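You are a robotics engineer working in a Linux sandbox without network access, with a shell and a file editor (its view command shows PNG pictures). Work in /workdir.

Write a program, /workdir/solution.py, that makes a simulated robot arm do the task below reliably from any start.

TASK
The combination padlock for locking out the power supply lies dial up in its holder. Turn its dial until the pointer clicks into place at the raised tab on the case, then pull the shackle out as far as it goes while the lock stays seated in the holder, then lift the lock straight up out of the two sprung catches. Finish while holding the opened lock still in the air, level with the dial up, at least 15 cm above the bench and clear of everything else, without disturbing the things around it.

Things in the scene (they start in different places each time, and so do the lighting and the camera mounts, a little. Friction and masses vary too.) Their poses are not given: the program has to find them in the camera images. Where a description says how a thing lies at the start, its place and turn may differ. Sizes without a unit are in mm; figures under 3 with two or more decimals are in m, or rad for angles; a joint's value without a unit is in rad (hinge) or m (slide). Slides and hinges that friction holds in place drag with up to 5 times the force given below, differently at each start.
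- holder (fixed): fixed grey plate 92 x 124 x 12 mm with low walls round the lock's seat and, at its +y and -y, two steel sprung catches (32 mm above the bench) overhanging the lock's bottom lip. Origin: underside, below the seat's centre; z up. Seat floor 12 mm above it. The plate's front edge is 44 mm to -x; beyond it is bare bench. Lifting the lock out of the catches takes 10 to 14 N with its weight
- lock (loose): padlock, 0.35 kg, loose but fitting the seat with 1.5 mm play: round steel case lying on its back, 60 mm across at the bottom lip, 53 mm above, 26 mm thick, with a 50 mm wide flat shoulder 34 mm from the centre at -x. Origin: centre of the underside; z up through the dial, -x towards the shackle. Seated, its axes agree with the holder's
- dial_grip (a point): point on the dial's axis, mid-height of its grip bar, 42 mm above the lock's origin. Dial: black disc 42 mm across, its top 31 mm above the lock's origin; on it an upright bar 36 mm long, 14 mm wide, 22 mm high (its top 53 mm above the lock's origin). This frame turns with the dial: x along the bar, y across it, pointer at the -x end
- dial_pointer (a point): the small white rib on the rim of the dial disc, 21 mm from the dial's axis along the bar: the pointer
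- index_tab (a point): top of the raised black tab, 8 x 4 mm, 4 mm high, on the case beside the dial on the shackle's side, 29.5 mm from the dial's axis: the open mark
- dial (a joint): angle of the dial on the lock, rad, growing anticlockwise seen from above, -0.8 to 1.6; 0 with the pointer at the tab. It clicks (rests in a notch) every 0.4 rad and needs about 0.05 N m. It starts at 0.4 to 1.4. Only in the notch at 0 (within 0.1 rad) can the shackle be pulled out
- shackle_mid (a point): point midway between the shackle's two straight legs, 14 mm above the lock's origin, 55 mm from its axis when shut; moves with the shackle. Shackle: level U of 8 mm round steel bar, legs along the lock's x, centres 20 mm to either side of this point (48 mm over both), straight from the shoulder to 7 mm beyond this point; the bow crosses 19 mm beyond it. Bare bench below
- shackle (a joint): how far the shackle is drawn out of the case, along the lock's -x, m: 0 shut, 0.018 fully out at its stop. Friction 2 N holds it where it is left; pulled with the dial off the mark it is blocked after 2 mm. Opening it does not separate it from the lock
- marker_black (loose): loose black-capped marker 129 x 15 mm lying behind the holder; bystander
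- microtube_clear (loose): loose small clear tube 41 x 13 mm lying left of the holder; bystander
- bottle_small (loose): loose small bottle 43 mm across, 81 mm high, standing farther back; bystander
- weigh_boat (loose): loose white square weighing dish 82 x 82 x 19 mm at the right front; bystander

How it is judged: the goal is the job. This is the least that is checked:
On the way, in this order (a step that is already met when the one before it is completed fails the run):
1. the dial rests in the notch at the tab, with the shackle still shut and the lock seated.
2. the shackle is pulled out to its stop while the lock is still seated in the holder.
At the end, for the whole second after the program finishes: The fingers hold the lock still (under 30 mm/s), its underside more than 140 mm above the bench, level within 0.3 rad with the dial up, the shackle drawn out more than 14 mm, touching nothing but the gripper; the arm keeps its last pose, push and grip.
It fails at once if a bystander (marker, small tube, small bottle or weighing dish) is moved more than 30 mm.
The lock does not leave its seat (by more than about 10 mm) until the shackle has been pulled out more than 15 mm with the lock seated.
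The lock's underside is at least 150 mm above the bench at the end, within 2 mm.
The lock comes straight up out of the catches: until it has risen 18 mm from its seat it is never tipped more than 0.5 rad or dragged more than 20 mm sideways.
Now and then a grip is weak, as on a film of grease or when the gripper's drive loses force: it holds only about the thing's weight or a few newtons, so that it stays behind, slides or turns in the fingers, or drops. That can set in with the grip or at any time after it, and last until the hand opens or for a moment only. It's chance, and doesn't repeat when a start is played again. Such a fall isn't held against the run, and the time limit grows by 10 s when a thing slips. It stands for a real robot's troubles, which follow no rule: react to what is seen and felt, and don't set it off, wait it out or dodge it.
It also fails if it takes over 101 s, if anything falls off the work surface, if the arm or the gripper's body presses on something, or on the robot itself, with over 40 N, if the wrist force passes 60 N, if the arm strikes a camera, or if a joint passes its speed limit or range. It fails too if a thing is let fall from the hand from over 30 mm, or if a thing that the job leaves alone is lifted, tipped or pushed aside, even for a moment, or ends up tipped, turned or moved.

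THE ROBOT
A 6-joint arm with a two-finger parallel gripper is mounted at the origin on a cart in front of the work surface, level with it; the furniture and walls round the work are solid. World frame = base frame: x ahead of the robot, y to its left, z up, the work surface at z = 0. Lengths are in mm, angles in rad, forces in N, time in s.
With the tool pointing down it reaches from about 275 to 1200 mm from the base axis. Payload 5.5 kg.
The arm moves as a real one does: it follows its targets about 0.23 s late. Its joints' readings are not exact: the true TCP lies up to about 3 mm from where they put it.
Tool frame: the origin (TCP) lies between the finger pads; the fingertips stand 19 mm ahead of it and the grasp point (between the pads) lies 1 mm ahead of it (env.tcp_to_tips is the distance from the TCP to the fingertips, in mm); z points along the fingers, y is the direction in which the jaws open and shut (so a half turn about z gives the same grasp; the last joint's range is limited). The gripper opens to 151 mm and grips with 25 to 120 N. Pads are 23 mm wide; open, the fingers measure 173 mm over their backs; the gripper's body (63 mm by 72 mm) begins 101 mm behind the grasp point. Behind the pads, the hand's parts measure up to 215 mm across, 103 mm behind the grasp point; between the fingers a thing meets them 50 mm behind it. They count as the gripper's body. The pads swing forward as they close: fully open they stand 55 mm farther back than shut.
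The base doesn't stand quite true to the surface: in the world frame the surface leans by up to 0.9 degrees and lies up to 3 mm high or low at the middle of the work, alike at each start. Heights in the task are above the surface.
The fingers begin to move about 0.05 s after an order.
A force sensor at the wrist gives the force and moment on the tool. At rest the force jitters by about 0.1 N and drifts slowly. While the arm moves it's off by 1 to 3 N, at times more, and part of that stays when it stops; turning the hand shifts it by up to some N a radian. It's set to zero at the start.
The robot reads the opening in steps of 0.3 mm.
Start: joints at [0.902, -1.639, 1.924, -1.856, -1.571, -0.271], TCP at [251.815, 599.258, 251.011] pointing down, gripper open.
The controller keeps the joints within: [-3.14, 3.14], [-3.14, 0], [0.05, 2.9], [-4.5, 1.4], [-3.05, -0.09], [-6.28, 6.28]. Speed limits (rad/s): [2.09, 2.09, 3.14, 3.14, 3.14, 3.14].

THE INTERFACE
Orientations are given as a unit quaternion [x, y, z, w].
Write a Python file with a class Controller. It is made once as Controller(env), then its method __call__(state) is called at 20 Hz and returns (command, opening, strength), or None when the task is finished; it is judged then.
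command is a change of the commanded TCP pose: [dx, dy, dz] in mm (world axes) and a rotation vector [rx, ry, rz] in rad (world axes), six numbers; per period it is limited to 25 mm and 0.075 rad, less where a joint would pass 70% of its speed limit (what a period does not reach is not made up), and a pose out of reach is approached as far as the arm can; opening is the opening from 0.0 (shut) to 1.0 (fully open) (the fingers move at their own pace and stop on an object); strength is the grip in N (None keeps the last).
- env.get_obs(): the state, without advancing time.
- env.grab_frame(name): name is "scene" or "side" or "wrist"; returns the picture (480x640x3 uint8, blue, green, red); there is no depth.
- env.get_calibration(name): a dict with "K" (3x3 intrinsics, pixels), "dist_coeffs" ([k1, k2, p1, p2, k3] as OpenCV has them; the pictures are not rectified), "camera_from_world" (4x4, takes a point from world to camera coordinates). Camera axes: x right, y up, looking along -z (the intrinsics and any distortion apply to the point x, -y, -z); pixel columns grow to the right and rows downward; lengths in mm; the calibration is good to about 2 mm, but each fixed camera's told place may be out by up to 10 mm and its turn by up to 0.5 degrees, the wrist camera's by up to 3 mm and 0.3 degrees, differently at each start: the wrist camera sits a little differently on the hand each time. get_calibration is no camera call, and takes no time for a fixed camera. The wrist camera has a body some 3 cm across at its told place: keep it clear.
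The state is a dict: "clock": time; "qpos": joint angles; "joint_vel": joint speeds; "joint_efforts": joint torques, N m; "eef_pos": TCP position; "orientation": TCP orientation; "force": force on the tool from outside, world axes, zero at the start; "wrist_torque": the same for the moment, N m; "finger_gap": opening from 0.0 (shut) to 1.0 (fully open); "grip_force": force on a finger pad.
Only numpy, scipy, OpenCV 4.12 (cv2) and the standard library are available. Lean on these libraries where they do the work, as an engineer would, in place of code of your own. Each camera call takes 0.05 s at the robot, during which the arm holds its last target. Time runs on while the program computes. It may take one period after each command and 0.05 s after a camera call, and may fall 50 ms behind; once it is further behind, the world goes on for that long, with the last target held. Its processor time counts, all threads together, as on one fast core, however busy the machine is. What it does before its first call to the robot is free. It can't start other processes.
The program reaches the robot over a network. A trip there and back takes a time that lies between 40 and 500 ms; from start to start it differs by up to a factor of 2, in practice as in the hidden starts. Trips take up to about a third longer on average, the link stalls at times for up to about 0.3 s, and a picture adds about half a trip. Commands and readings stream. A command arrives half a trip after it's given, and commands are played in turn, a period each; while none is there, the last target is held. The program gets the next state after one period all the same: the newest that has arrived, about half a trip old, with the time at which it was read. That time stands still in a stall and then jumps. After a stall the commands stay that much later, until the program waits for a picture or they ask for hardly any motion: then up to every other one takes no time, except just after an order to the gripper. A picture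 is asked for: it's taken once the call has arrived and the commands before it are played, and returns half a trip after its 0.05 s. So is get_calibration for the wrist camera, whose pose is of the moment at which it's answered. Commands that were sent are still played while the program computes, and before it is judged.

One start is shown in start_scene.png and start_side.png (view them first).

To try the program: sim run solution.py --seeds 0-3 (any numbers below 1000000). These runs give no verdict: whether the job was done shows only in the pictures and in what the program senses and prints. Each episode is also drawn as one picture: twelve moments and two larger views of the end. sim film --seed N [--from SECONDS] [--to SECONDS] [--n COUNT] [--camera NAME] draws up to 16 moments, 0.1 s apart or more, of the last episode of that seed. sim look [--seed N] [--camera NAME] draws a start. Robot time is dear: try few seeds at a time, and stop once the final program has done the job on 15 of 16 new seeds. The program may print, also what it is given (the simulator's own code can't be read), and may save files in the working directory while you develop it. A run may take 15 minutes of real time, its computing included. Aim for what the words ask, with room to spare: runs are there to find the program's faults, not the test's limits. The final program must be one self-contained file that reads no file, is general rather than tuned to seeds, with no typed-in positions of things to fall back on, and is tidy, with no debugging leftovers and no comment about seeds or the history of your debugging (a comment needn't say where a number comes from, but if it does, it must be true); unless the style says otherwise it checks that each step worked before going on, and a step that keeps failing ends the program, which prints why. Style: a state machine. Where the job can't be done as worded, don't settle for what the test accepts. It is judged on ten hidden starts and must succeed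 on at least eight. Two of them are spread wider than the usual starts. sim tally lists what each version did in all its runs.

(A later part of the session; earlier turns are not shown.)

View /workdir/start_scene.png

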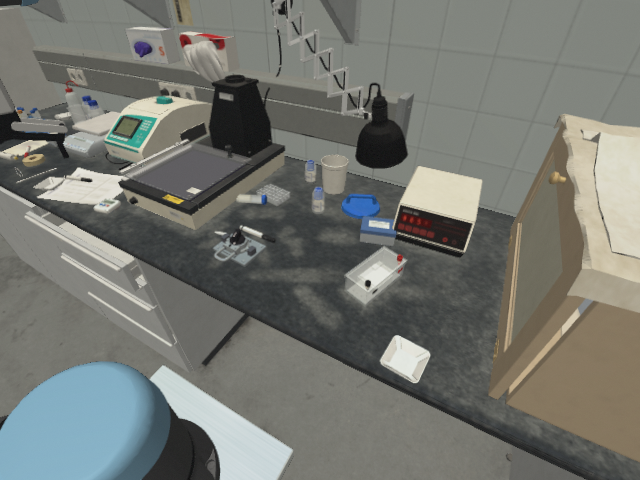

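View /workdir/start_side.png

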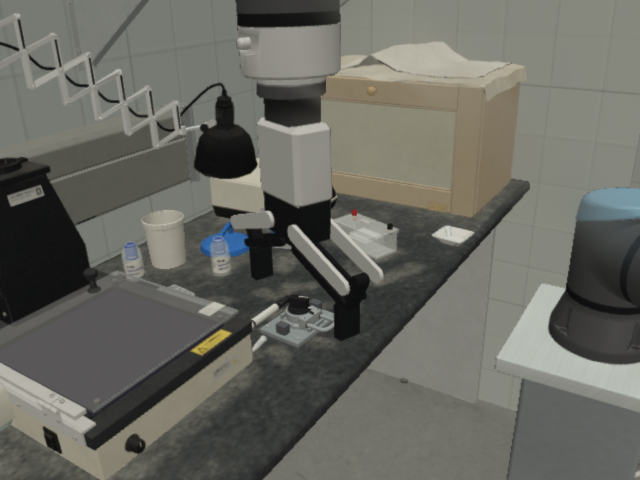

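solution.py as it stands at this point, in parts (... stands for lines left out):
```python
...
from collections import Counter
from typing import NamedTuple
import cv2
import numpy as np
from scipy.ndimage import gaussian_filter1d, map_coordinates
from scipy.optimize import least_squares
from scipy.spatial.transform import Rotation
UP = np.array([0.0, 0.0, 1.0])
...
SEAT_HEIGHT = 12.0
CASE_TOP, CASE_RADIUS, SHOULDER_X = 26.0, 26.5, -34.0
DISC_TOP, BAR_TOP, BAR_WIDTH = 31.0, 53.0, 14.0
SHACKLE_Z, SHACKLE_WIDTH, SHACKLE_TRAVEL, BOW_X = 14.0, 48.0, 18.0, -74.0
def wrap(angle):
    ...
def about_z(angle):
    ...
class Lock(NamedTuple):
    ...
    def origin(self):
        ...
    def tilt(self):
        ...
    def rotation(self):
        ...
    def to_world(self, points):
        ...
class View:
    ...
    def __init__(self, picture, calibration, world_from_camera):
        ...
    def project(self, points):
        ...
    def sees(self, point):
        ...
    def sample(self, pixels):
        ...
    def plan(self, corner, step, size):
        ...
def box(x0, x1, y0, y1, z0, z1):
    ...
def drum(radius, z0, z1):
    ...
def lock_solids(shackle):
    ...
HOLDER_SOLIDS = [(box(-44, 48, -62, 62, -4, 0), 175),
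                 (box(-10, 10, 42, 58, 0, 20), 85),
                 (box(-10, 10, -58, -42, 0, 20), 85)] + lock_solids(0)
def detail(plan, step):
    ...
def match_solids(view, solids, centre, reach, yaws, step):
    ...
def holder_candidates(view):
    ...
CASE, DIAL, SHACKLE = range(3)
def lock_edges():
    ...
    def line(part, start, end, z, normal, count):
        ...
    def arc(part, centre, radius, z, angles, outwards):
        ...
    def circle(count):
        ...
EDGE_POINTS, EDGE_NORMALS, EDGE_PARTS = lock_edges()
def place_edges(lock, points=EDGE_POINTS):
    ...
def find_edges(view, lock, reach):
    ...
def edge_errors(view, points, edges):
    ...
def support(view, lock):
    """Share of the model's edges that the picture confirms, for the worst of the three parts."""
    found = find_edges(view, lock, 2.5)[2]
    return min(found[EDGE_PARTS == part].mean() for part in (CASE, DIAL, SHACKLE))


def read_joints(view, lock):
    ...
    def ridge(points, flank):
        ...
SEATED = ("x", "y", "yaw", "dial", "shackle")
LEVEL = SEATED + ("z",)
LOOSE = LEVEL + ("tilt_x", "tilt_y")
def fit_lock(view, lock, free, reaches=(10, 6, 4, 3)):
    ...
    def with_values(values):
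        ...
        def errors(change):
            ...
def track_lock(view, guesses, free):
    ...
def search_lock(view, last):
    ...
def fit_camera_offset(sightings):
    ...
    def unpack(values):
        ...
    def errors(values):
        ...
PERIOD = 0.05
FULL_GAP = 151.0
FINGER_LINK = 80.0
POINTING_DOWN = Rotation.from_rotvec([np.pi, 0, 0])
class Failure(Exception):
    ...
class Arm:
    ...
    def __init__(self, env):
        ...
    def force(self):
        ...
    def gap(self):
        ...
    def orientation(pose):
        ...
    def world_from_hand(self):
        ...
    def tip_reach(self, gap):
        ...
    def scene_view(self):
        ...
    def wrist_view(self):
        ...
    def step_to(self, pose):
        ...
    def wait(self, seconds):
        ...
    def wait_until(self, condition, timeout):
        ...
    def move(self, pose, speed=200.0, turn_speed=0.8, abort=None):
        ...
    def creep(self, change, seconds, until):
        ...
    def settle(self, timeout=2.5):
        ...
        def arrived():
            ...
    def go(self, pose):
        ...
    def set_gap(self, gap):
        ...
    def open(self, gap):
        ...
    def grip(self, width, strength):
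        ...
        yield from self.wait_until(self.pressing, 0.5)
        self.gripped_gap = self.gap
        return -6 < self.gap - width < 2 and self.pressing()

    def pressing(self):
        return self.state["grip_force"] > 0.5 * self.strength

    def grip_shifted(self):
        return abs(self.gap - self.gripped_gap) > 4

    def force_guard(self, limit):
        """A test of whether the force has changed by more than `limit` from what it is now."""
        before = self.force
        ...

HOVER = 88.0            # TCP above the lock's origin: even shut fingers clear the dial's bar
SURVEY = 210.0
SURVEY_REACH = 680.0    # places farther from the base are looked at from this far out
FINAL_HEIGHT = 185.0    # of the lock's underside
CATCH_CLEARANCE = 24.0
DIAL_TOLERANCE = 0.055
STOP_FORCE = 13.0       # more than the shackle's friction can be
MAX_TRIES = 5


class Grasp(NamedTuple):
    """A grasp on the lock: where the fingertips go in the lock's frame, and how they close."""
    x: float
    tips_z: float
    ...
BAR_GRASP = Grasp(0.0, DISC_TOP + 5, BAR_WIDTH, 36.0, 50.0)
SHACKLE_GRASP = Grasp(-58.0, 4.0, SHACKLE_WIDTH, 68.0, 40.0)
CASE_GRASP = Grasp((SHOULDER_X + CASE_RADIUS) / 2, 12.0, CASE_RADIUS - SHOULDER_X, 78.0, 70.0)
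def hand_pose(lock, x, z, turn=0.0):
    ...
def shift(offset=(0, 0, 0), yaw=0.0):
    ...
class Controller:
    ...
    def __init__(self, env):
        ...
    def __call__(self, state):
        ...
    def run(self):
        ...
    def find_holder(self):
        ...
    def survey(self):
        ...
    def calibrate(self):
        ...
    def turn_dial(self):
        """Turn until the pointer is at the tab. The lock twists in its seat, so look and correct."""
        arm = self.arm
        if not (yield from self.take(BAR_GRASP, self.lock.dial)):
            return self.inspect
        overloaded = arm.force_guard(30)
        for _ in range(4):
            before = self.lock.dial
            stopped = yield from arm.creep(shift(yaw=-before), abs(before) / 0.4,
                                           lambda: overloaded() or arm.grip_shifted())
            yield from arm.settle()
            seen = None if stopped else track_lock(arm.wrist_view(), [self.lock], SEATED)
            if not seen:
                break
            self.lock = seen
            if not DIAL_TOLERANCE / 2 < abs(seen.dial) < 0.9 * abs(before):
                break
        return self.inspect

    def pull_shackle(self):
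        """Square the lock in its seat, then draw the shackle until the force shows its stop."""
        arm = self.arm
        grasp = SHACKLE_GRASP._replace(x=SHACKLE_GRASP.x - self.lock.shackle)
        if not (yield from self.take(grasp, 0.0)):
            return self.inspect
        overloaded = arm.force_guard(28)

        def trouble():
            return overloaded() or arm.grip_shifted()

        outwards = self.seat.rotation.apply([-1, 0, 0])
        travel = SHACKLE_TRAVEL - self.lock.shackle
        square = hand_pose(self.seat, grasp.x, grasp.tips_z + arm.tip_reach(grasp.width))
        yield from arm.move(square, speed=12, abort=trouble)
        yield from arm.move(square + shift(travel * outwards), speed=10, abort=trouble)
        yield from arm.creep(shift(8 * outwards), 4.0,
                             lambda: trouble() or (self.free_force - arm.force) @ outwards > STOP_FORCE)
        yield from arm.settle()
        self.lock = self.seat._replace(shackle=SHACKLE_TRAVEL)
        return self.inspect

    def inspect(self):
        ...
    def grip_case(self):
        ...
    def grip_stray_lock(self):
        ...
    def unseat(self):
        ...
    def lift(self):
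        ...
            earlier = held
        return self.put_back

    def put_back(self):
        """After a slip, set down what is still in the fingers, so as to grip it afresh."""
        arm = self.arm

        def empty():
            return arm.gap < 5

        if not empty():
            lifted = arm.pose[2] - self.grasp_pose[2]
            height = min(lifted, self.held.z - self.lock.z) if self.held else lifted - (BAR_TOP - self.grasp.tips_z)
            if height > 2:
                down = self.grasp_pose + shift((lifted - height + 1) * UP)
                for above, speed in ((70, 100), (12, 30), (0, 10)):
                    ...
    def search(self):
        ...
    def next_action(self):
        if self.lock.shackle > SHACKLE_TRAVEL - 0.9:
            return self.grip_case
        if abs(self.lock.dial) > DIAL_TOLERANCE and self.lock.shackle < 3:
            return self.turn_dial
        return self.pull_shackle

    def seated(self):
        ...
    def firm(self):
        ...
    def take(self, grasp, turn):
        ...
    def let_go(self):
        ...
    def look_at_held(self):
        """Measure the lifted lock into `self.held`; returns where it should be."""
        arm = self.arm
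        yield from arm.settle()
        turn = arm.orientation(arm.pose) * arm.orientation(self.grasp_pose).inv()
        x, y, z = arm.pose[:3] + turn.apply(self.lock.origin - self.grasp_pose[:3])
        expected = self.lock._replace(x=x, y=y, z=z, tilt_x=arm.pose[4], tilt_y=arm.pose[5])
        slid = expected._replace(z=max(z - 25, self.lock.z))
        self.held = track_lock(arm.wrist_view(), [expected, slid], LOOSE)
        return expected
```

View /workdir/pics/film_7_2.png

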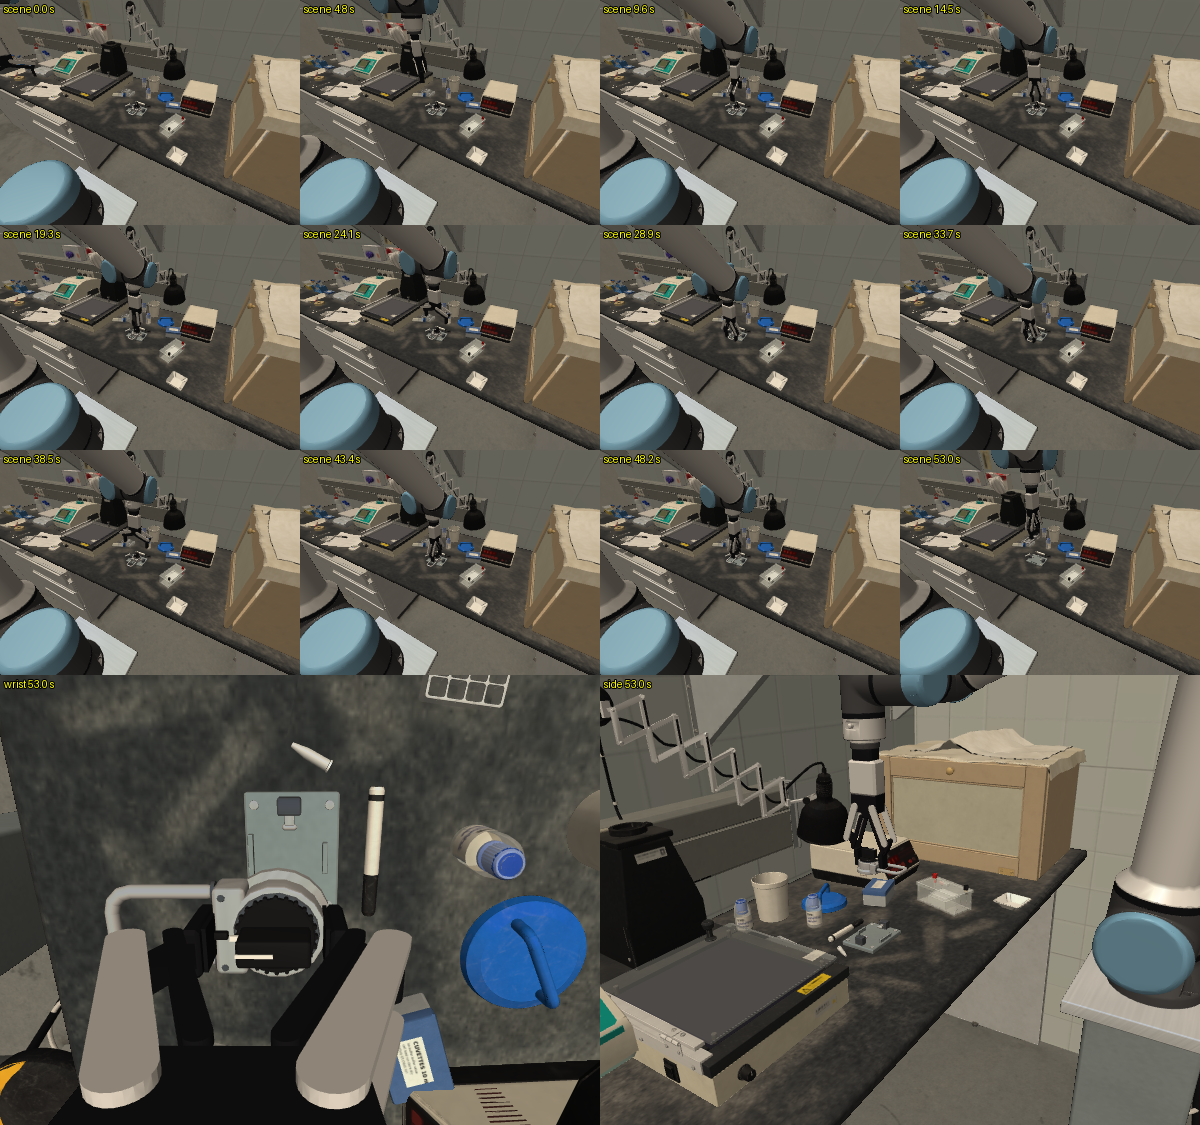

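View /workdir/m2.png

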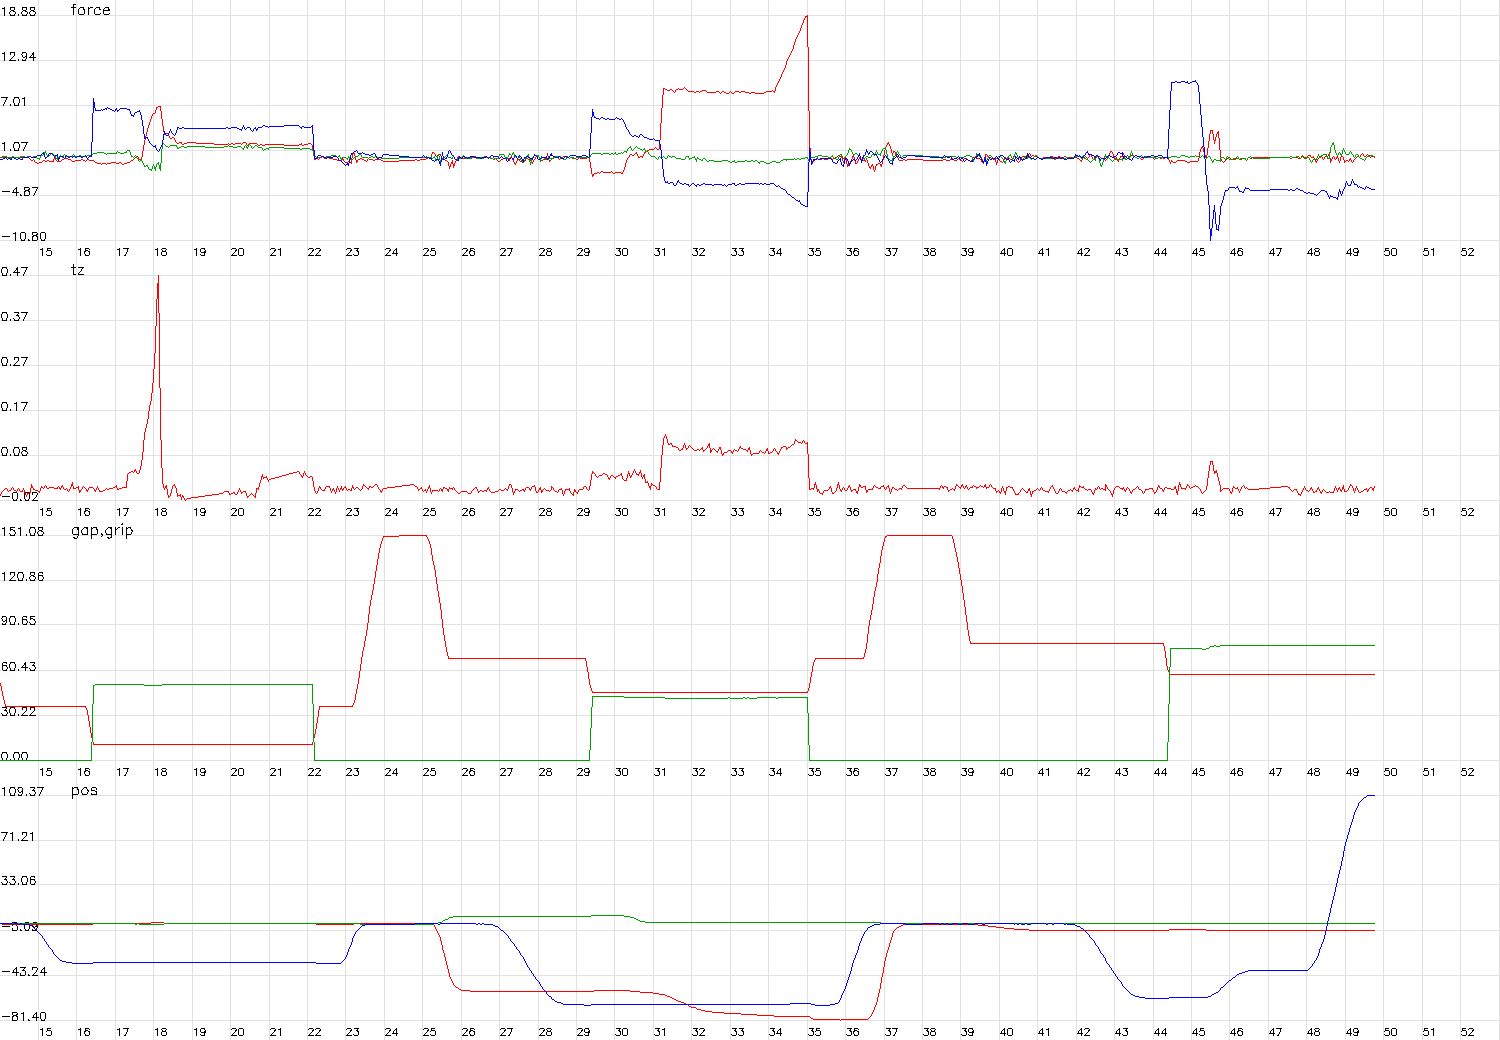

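```bash
cd /workdir; python3 - <<'E'
s=open('solution.py').read()
def rep(a,b):
    global s
    assert s.count(a)==1,a
    s=s.replace(a,b)
rep('''    """Share of the model's edges that the picture confirms, for the worst of the three parts."""
    found = find_edges(view, lock, 2.5)[2]
    return min(found[EDGE_PARTS == part].mean() for part in (CASE, DIAL, SHACKLE))
''','''    """Share of the model's edges that the picture confirms, for the worst of the three parts.
    Less is asked of the shackle, as a finger may hide half of it."""
    found = find_edges(view, lock, 2.5)[2]
    case, dial, shackle = (found[EDGE_PARTS == part].mean() for part in (CASE, DIAL, SHACKLE))
    return min(case, dial, 1.5 * shackle)
''')
rep("STOP_FORCE = 13.0       # more than the shackle's friction can be\n","STOP_FORCE = 5.0        # rise above the shackle's drag that marks its stop\n")
rep('''        yield from arm.creep(shift(8 * outwards), 4.0,
                             lambda: trouble() or (self.free_force - arm.force) @ outwards > STOP_FORCE)
''','''        drag = arm.force
        yield from arm.creep(shift(8 * outwards), 4.0,
                             lambda: trouble() or (drag - arm.force) @ outwards > STOP_FORCE)
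''')
s=s.replace("        drag = arm.force\n","        enough = max(pull() + 4, SHACKLE_MAX_DRAG + 2)\n").replace('''4.0,
                             lambda: trouble() or (drag - arm.force) @ outwards > STOP_FORCE)''','''4.0, lambda: trouble() or pull() > enough)''')
rep("STOP_FORCE = 5.0        # rise above the shackle's drag that marks its stop\n","SHACKLE_MAX_DRAG = 10.0\n")
rep('''        overloaded = arm.force_guard(28)

''','''        overloaded = arm.force_guard(28)
        outwards = self.seat.rotation.apply([-1, 0, 0])

        def pull():
            return (self.free_force - arm.force) @ outwards

''')
rep('''        outwards = self.seat.rotation.apply([-1, 0, 0])
        travel''','''        travel''')
rep("SHACKLE_TRAVEL - 0.9","SHACKLE_TRAVEL - 0.7")
rep('''[expected, slid], LOOSE)
''','''[expected, slid], LOOSE)
        yield from arm.wait(PERIOD)     # for fresh readings of the grip
''')
open('solution.py','w').write(s)
E
cat > faults.py <<'E'

def fault(s,c):
    m=MODE(s)
    if not hasattr(s,'fk'):s.fk=-1
    if s.fk<0 and (s.name,s.k)==m[0]:s.fk=0;print('   FAULT',m)
    if 0<=s.fk:
        s.fk+=1
        if s.fk<m[1]:return c[0],m[2]/151,c[2]
    return c
Controller.fault=fault
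def MODE(s):
    if not s.seat:return [0]
    x=s.seat.x
    return (('lift',32),8,64) if x<500 else (('unseat',1),18,62) if x<554 else (('lift',12),8,64) if x<600 else (('lift',30),3,61)
E
cat solution.py dbg.py faults.py > devf.py; sim run devf.py --seeds 1-4 | awk '/^seed|peaks/{print;p=0} /grip_case/{p=1} p'
```

```text
seed 1: ran (68.35 s, 3.82 s of it while the program computed)
  peaks (forces smoothed over 0.04 s; joint_speed as a share of its limit): {'wrist_N': 19.67, 'joint_speed': 0.55}
    37.2 grip_case gap 151.1 grip 0 [-0.3  0.5  0.1]
    43.6 unseat gap 57.5 grip 73 [-1.6  1.1 13. ]
          (array([466.926, 228.867,  36.861,   0.715,   0.007,   0.009,   0.001,  18.134]), 0.81)
    46.2 lift gap 57.2 grip 77 [ 0.3  0.3 -3.7]
       FAULT (('lift', 32), 8, 64)
          None
    49.3 put_back gap 0.0 grip 0 [0.3 0.4 0.2]
    49.3 search gap 0.0 grip 0 [0.3 0.4 0.2]
          (array([470.131, 226.475,  18.386,   0.691,  -0.092,  -0.235,  -0.   ,  18.85 ]), 0.97)
    52.9 inspect gap 151.1 grip 0 [-0.1  0.6  0.1]
          (array([469.597, 226.519,  19.193,   0.689,  -0.095,  -0.229,  -0.001,  18.531]), 0.94)
    55.6 grip_stray_lock gap 151.1 grip 0 [0.  0.8 0.3]
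    60.1 unseat gap 9.2 grip 72 [-2.3  2.4  7.9]
          (array([469.296, 226.893,  42.937,   0.693,  -0.085,  -0.23 ,   0.002,  18.511]), 0.72)
    62.8 lift gap 8.9 grip 72 [-0.4  0.8 -3.9]
          (array([457.079, 232.032, 183.594,   0.69 ,   0.011,  -0.004,   0.002,  18.503]), 0.72)
          (array([457.057, 232.007, 183.519,   0.69 ,   0.011,  -0.003,   0.001,  18.503]), 0.72)
    Done: lock 184 mm up, tilted 0.01 rad, shackle 18.5 mm out
    data/r_468_229.pkl seat [468.567 229.259  13.431   0.705   0.      0.      0.803   0.138] max tz 0.43
seed 2: ran (69.87 s, 3.79 s of it while the program computed)
  peaks (forces smoothed over 0.04 s; joint_speed as a share of its limit): {'wrist_N': 20.11, 'joint_speed': 0.4}
    38.2 grip_case gap 151.1 grip 0 [-0.2  0.2  0.1]
    44.7 unseat gap 57.7 grip 75 [-0.4  0.2 10.1]
          (array([621.672, 136.804,  36.87 ,  -0.011,   0.011,  -0.008,   0.003,  18.371]), 0.8)
    47.4 lift gap 57.5 grip 77 [ 0.2  0.2 -4.4]
       FAULT (('lift', 30), 3, 61)
          None
    50.7 put_back gap 0.0 grip 0 [ 0.   0.1 -0.2]
    50.7 search gap 0.0 grip 0 [ 0.   0.1 -0.2]
          (array([625.742, 127.396,  18.156,  -0.582,  -0.249,  -0.021,  -0.005,  19.291]), 0.99)
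    54.5 inspect gap 151.1 grip 0 [-0.2  0.2 -0.1]
          (array([625.287, 127.451,  19.871,  -0.581,  -0.251,  -0.027,  -0.006,  19.144]), 0.95)
    57.2 grip_stray_lock gap 151.1 grip 0 [-0.   0.4 -0. ]
    61.4 unseat gap 9.2 grip 72 [-2.3  2.   8.5]
          (array([624.809, 127.43 ,  42.566,  -0.585,  -0.238,  -0.024,  -0.002,  18.607]), 0.74)
    64.1 lift gap 8.9 grip 72 [ 0.2  0.2 -4.4]
          (array([623.427, 141.05 , 181.536,  -0.587,   0.012,   0.003,   0.002,  18.512]), 0.73)
          (array([623.443, 141.062, 181.654,  -0.587,   0.011,   0.003,   0.002,  18.515]), 0.73)
    Done: lock 182 mm up, tilted 0.01 rad, shackle 18.5 mm out
    data/r_623_135.pkl seat [623.241 135.5    12.125  -0.017   0.      0.      0.413   0.364] max tz 0.55
seed 3: ran (57.8 s, 2.67 s of it while the program computed)
  peaks (forces smoothed over 0.04 s; joint_speed as a share of its limit): {'wrist_N': 19.9, 'joint_speed': 0.39}
    35.6 grip_case gap 151.1 grip 0 [-0.3 -0.  -0.1]
    41.8 unseat gap 57.5 grip 74 [-1.   0.4 11.6]
       FAULT (('unseat', 1), 18, 62)
          (array([549.6  ,  60.983,  14.238,  -0.32 ,   0.018,  -0.006,  -0.004,  18.531]), 0.78)
    43.6 put_back gap 57.0 grip 73 [-0.7  0.2 11.5]
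    43.6 inspect gap 57.0 grip 73 [-0.7  0.2 11.5]
          (array([548.592,  60.784,  13.77 ,  -0.317,   0.015,  -0.006,  -0.002,  18.747]), 0.89)
    46.1 grip_case gap 151.1 grip 0 [-0.2  0.2 -0.1]
    50.3 unseat gap 57.5 grip 74 [-0.4  0.3 10.4]
          (array([548.417,  61.344,  34.595,  -0.32 ,   0.02 ,  -0.004,   0.004,  18.62 ]), 0.78)
    52.7 lift gap 57.0 grip 77 [ 0.1 -0.  -3.9]
          (array([548.52 ,  61.34 , 182.09 ,  -0.321,   0.018,  -0.004,   0.002,  18.572]), 0.78)
          (array([548.513,  61.317, 182.109,  -0.321,   0.017,  -0.004,   0.004,  18.579]), 0.78)
    Done: lock 182 mm up, tilted 0.02 rad, shackle 18.6 mm out
    data/r_549_59.pkl seat [549.52   59.726  13.736  -0.331   0.      0.      0.409   0.417] max tz 0.14
seed 4: ran (62.79 s, 3.53 s of it while the program computed)
  peaks (forces smoothed over 0.04 s; joint_speed as a share of its limit): {'wrist_N': 17.87, 'joint_speed': 0.43}
    34.7 grip_case gap 151.1 grip 0 [0.4 0.  0. ]
    40.7 unseat gap 57.7 grip 73 [ 0.5 -1.2 13. ]
          (array([557.899,  66.658,  32.955,  -0.399,   0.02 ,  -0.009,  -0.001,  18.807]), 0.78)
    43.0 lift gap 57.5 grip 77 [ 0.2  0.1 -3.8]
       FAULT (('lift', 12), 8, 64)
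          None
    45.4 put_back gap 0.0 grip 0 [ 0.2 -0.1 -0.1]
    45.4 search gap 0.0 grip 0 [ 0.2 -0.1 -0.1]
          (array([558.901,  67.041,  19.202,  -0.389,   0.154,  -0.192,   0.002,  17.943]), 0.95)
    48.7 inspect gap 151.1 grip 0 [ 0.4 -0.1 -0.3]
          (array([558.733,  67.793,  19.869,  -0.386,   0.152,  -0.196,   0.008,  17.798]), 0.86)
    51.0 grip_stray_lock gap 151.1 grip 0 [ 0.6 -0.2 -0.2]
    55.2 unseat gap 8.9 grip 72 [-1.1 -1.8  7.9]
          (array([559.175,  68.3  ,  39.861,  -0.376,   0.153,  -0.199,  -0.003,  18.535]), 0.7)
    57.7 lift gap 8.6 grip 72 [ 0.6 -0.1 -3.5]
          (array([547.936,  59.655, 179.855,  -0.373,   0.001,  -0.005,  -0.003,  18.41 ]), 0.7)
          (array([547.959,  59.66 , 180.026,  -0.372,   0.001,  -0.006,  -0.003,  18.406]), 0.7)
    Done: lock 180 mm up, tilted 0.01 rad, shackle 18.4 mm out
    data/r_558_65.pkl seat [558.932  65.273  10.717  -0.411   0.      0.      0.66    0.225] max tz 0.48
seed 1 drawn, picture: /workdir/pics/film_11_1.png
seed 2 drawn, picture: /workdir/pics/film_11_2.png
seed 3 drawn, picture: /workdir/pics/film_11_3.png
seed 4 drawn, picture: /workdir/pics/film_11_4.png
```

```bash
cd /workdir; python3 - <<'E'
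s=open('solution.py').read()
a='''        def empty():
            return arm.gap < 5

        if not empty():'''
assert a in s
s=s.replace("        arm = self.arm\n\n"+a,"        arm = self.arm\n        if not empty():").replace("empty()","arm.empty()")
s=s.replace('''    def grip_shifted(self):''','''    def empty(self):
        return self.gap < 5 or self.state["grip_force"] < 0.2

    def grip_shifted(self):''')
open('solution.py','w').write(s)
E
cat > faults.py <<'E'

_call=Controller.__call__;_tl2=track_lock;BLIND=[0]
def track_lock(v,g,f): return None if BLIND[0] else _tl2(v,g,f)
def call(s,st):
    d=s.__dict__.setdefault('done',set());x=s.seat.x if s.seat else 0
    if s.__dict__.get('prev')!=s.name:d.add(s.__dict__.get('prev'));s.prev=s.name
    first=lambda n:s.name==n and n not in d
    BLIND[0]=x>600 and first('lift')
    if x<500 and (first('lift') or first('put_back')):st=dict(st,grip_force=3.)
    c=_call(s,st)
    if c and 500<x<600 and c[1]==0:
        if first('turn_dial') and abs(s.arm.pose[3]-s.grasp_pose[3])>.03:c=(c[0],22/151,25)
        if first('pull_shackle') and np.linalg.norm(s.arm.pose[:3]-s.grasp_pose[:3])>12:c=(c[0],48.5/151,25)
    return c
Controller.__call__=call
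E
cat solution.py dbg.py faults.py > devf.py; sim run devf.py --seeds 1-3 | awk '/^seed|peaks/{print;p=0} /turn_dial/{p=1} p'
```

```text
seed 1: ran (68.75 s, 2.88 s of it while the program computed)
  peaks (forces smoothed over 0.04 s; joint_speed as a share of its limit): {'wrist_N': 20.06, 'joint_speed': 0.55}
    12.1 turn_dial gap 151.1 grip 0 [-0.6  0.5  0.1]
          (array([469.41 , 229.608,  13.486,   0.587,   0.   ,   0.   ,   0.122,   0.079]), 0.73)
          (array([469.386, 229.531,  13.486,   0.594,   0.   ,   0.   ,  -0.008,   0.155]), 0.72)
    21.4 inspect gap 10.4 grip 51 [0.6 2.9 5.7]
          (array([469.563, 229.859,  12.7  ,   0.603,   0.001,  -0.001,  -0.004,   0.307]), 0.92)
    24.2 pull_shackle gap 151.1 grip 0 [-0.2  0.9 -0. ]
    33.7 inspect gap 45.5 grip 42 [ 8.5 10.4 -3.2]
          (array([468.079, 228.231,  12.608,   0.712,   0.   ,  -0.001,  -0.   ,  18.543]), 0.92)
    37.3 grip_case gap 151.1 grip 0 [-0.3  0.7  0.2]
    43.5 unseat gap 57.5 grip 73 [-1.9  1.1 12.9]
          (array([467.015, 228.86 ,  36.749,   0.715,   0.008,   0.008,  -0.   ,  18.287]), 0.8)
    46.1 lift gap 57.2 grip 77 [ 0.5  0.4 -3.8]
          (array([467.045, 228.885, 184.196,   0.715,   0.008,   0.008,  -0.001,  18.303]), 0.8)
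    49.1 put_back gap 57.2 grip 3 [ 0.3  0.4 -3.5]
    53.8 inspect gap 57.2 grip 3 [ 2.2  3.1 -5.5]
          (array([467.465, 228.814,  13.572,   0.711,   0.003,   0.003,  -0.001,  18.371]), 0.86)
    56.6 grip_case gap 151.1 grip 0 [0.1 0.5 0.1]
    60.8 unseat gap 57.5 grip 74 [-0.9  0.6 12.1]
          (array([466.694, 229.376,  36.858,   0.712,   0.008,   0.009,  -0.004,  18.162]), 0.8)
    63.4 lift gap 57.2 grip 77 [ 0.4  0.3 -3.7]
          (array([466.761, 229.38 , 184.336,   0.712,   0.008,   0.009,  -0.005,  18.174]), 0.8)
          (array([466.746, 229.402, 184.272,   0.712,   0.009,   0.009,  -0.005,  18.229]), 0.8)
    Done: lock 184 mm up, tilted 0.01 rad, shackle 18.2 mm out
    data/r_468_229.pkl seat [468.557 229.258  13.486   0.705   0.      0.      0.803   0.116] max tz 0.48
seed 2: ran (82.01 s, 3.21 s of it while the program computed)
  peaks (forces smoothed over 0.04 s; joint_speed as a share of its limit): {'wrist_N': 19.28, 'joint_speed': 0.4}
    13.1 turn_dial gap 151.1 grip 0 [-0.   0.2  0.1]
          (array([623.962, 135.289,  12.174,  -0.126,   0.   ,   0.   ,   0.106,   0.278]), 0.73)
          (array([623.916, 135.254,  12.174,  -0.123,   0.   ,   0.   ,  -0.002,   0.333]), 0.73)
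    21.8 inspect gap 10.7 grip 51 [1.1 1.2 4.6]
          (array([624.756, 135.46 ,  11.258,  -0.116,   0.008,  -0.009,   0.002,   0.683]), 0.92)
    24.8 pull_shackle gap 151.1 grip 0 [-0.1  0.1  0.1]
    34.7 inspect gap 45.5 grip 42 [13.1 -0.3 -4.8]
          (array([622.443, 135.792,  11.226,  -0.011,   0.008,  -0.01 ,   0.002,  19.031]), 0.91)
    38.4 grip_case gap 151.1 grip 0 [-0.1  0.1  0.2]
    44.9 unseat gap 57.7 grip 75 [-0.5  0.3  9.9]
          (array([621.692, 136.817,  36.942,  -0.011,   0.012,  -0.008,   0.001,  18.367]), 0.81)
    47.5 lift gap 57.5 grip 77 [-0.  -0.  -4.2]
    50.5 put_back gap 57.5 grip 77 [ 0.1  0.1 -4.1]
    64.8 inspect gap 57.5 grip 78 [0.5 0.2 5.7]
          (array([622.269, 134.712,  18.953,  -0.031,  -0.204,  -0.115,  -0.006,  18.678]), 0.78)
    67.7 grip_stray_lock gap 151.1 grip 0 [-0.2  0.2 -0.5]
    73.4 unseat gap 9.2 grip 72 [-0.6  2.4  6.6]
          (array([622.347, 134.387,  41.796,  -0.037,  -0.199,  -0.116,  -0.001,  18.63 ]), 0.72)
    76.2 lift gap 8.9 grip 72 [-0.1  0.2 -3.9]
          (array([616.294, 145.541, 181.816,  -0.039,   0.005,  -0.003,   0.   ,  18.83 ]), 0.7)
          (array([616.275, 145.55 , 181.846,  -0.039,   0.005,  -0.002,  -0.001,  18.808]), 0.7)
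    Done: lock 182 mm up, tilted 0.01 rad, shackle 18.8 mm out
    data/r_623_135.pkl seat [623.242 135.524  12.174  -0.017   0.      0.      0.414   0.327] max tz 0.52
seed 3: ran (90.35 s, 3.1 s of it while the program computed)
  peaks (forces smoothed over 0.04 s; joint_speed as a share of its limit): {'wrist_N': 18.75, 'joint_speed': 0.39}
    12.3 turn_dial gap 151.1 grip 0 [-0.3 -0.2 -0.3]
    17.4 inspect gap 21.9 grip 0 [-0.1 -0.  -0. ]
          (array([550.125,  59.728,  12.739,  -0.328,   0.008,  -0.002,   0.408,   0.209]), 0.92)
    19.9 turn_dial gap 151.1 grip 0 [-0.2 -0.1 -0.3]
          (array([550.782,  59.386,  13.728,  -0.484,   0.   ,   0.   ,   0.157,   0.128]), 0.72)
          (array([550.564,  59.33 ,  13.728,  -0.474,   0.   ,   0.   ,  -0.009,   0.081]), 0.72)
    28.1 inspect gap 10.4 grip 51 [ 2.3 -0.3  3.8]
          (array([551.436,  58.986,  12.683,  -0.468,   0.002,  -0.009,  -0.001,   0.51 ]), 0.92)
    30.8 pull_shackle gap 151.1 grip 0 [-0.1  0.1 -0. ]
    42.4 inspect gap 48.6 grip 0 [-0.2 -0.1  0. ]
          (array([548.272,  59.884,  12.867,  -0.328,   0.004,  -0.003,  -0.001,   2.255]), 0.93)
    45.7 pull_shackle gap 151.1 grip 0 [-0.2 -0.1 -0.2]
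    54.9 inspect gap 45.5 grip 42 [12.2 -3.9 -4.2]
          (array([548.469,  59.915,  12.705,  -0.325,   0.004,  -0.006,  -0.001,  18.746]), 0.91)
    58.2 grip_case gap 151.1 grip 0 [-0.1 -0.   0.1]
    64.4 unseat gap 57.5 grip 74 [-0.7  0.6 11.6]
          (array([548.508,  60.967,  31.847,  -0.322,   0.008,  -0.015,   0.005,  18.313]), 0.8)
    66.9 put_back gap 56.7 grip 77 [ 0.2  0.1 -3.7]
    68.8 inspect gap 56.7 grip 77 [ 1.5  1.2 -5.2]
          (array([548.874,  60.946,  13.808,  -0.316,   0.016,  -0.005,  -0.004,  18.679]), 0.89)
    71.4 grip_case gap 151.1 grip 0 [-0.   0.2 -0.1]
    75.9 inspect gap 60.3 grip 8 [ 0.9 -0.1  0.9]
          (array([549.087,  60.872,  13.746,  -0.315,   0.015,  -0.002,  -0.006,  18.544]), 0.89)
    78.5 grip_case gap 151.1 grip 0 [-0.1  0.1 -0.1]
    82.6 unseat gap 57.5 grip 74 [-1.1  0.4 11.7]
          (array([549.033,  61.306,  36.927,  -0.317,   0.017,  -0.004,   0.003,  18.543]), 0.78)
    85.1 lift gap 57.2 grip 77 [ 0.3  0.1 -3.7]
          (array([549.118,  61.279, 184.539,  -0.319,   0.013,  -0.003,   0.002,  18.412]), 0.78)
          (array([549.136,  61.268, 184.6  ,  -0.319,   0.013,  -0.003,   0.002,  18.403]), 0.8)
    Done: lock 185 mm up, tilted 0.01 rad, shackle 18.4 mm out
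    data/r_549_59.pkl seat [549.515  59.746  13.728  -0.331   0.      0.      0.41    0.419] max tz 0.49
seed 1 drawn, picture: /workdir/pics/film_14_1.png
seed 2 drawn, picture: /workdir/pics/film_14_2.png
seed 3 drawn, picture: /workdir/pics/film_14_3.png
```

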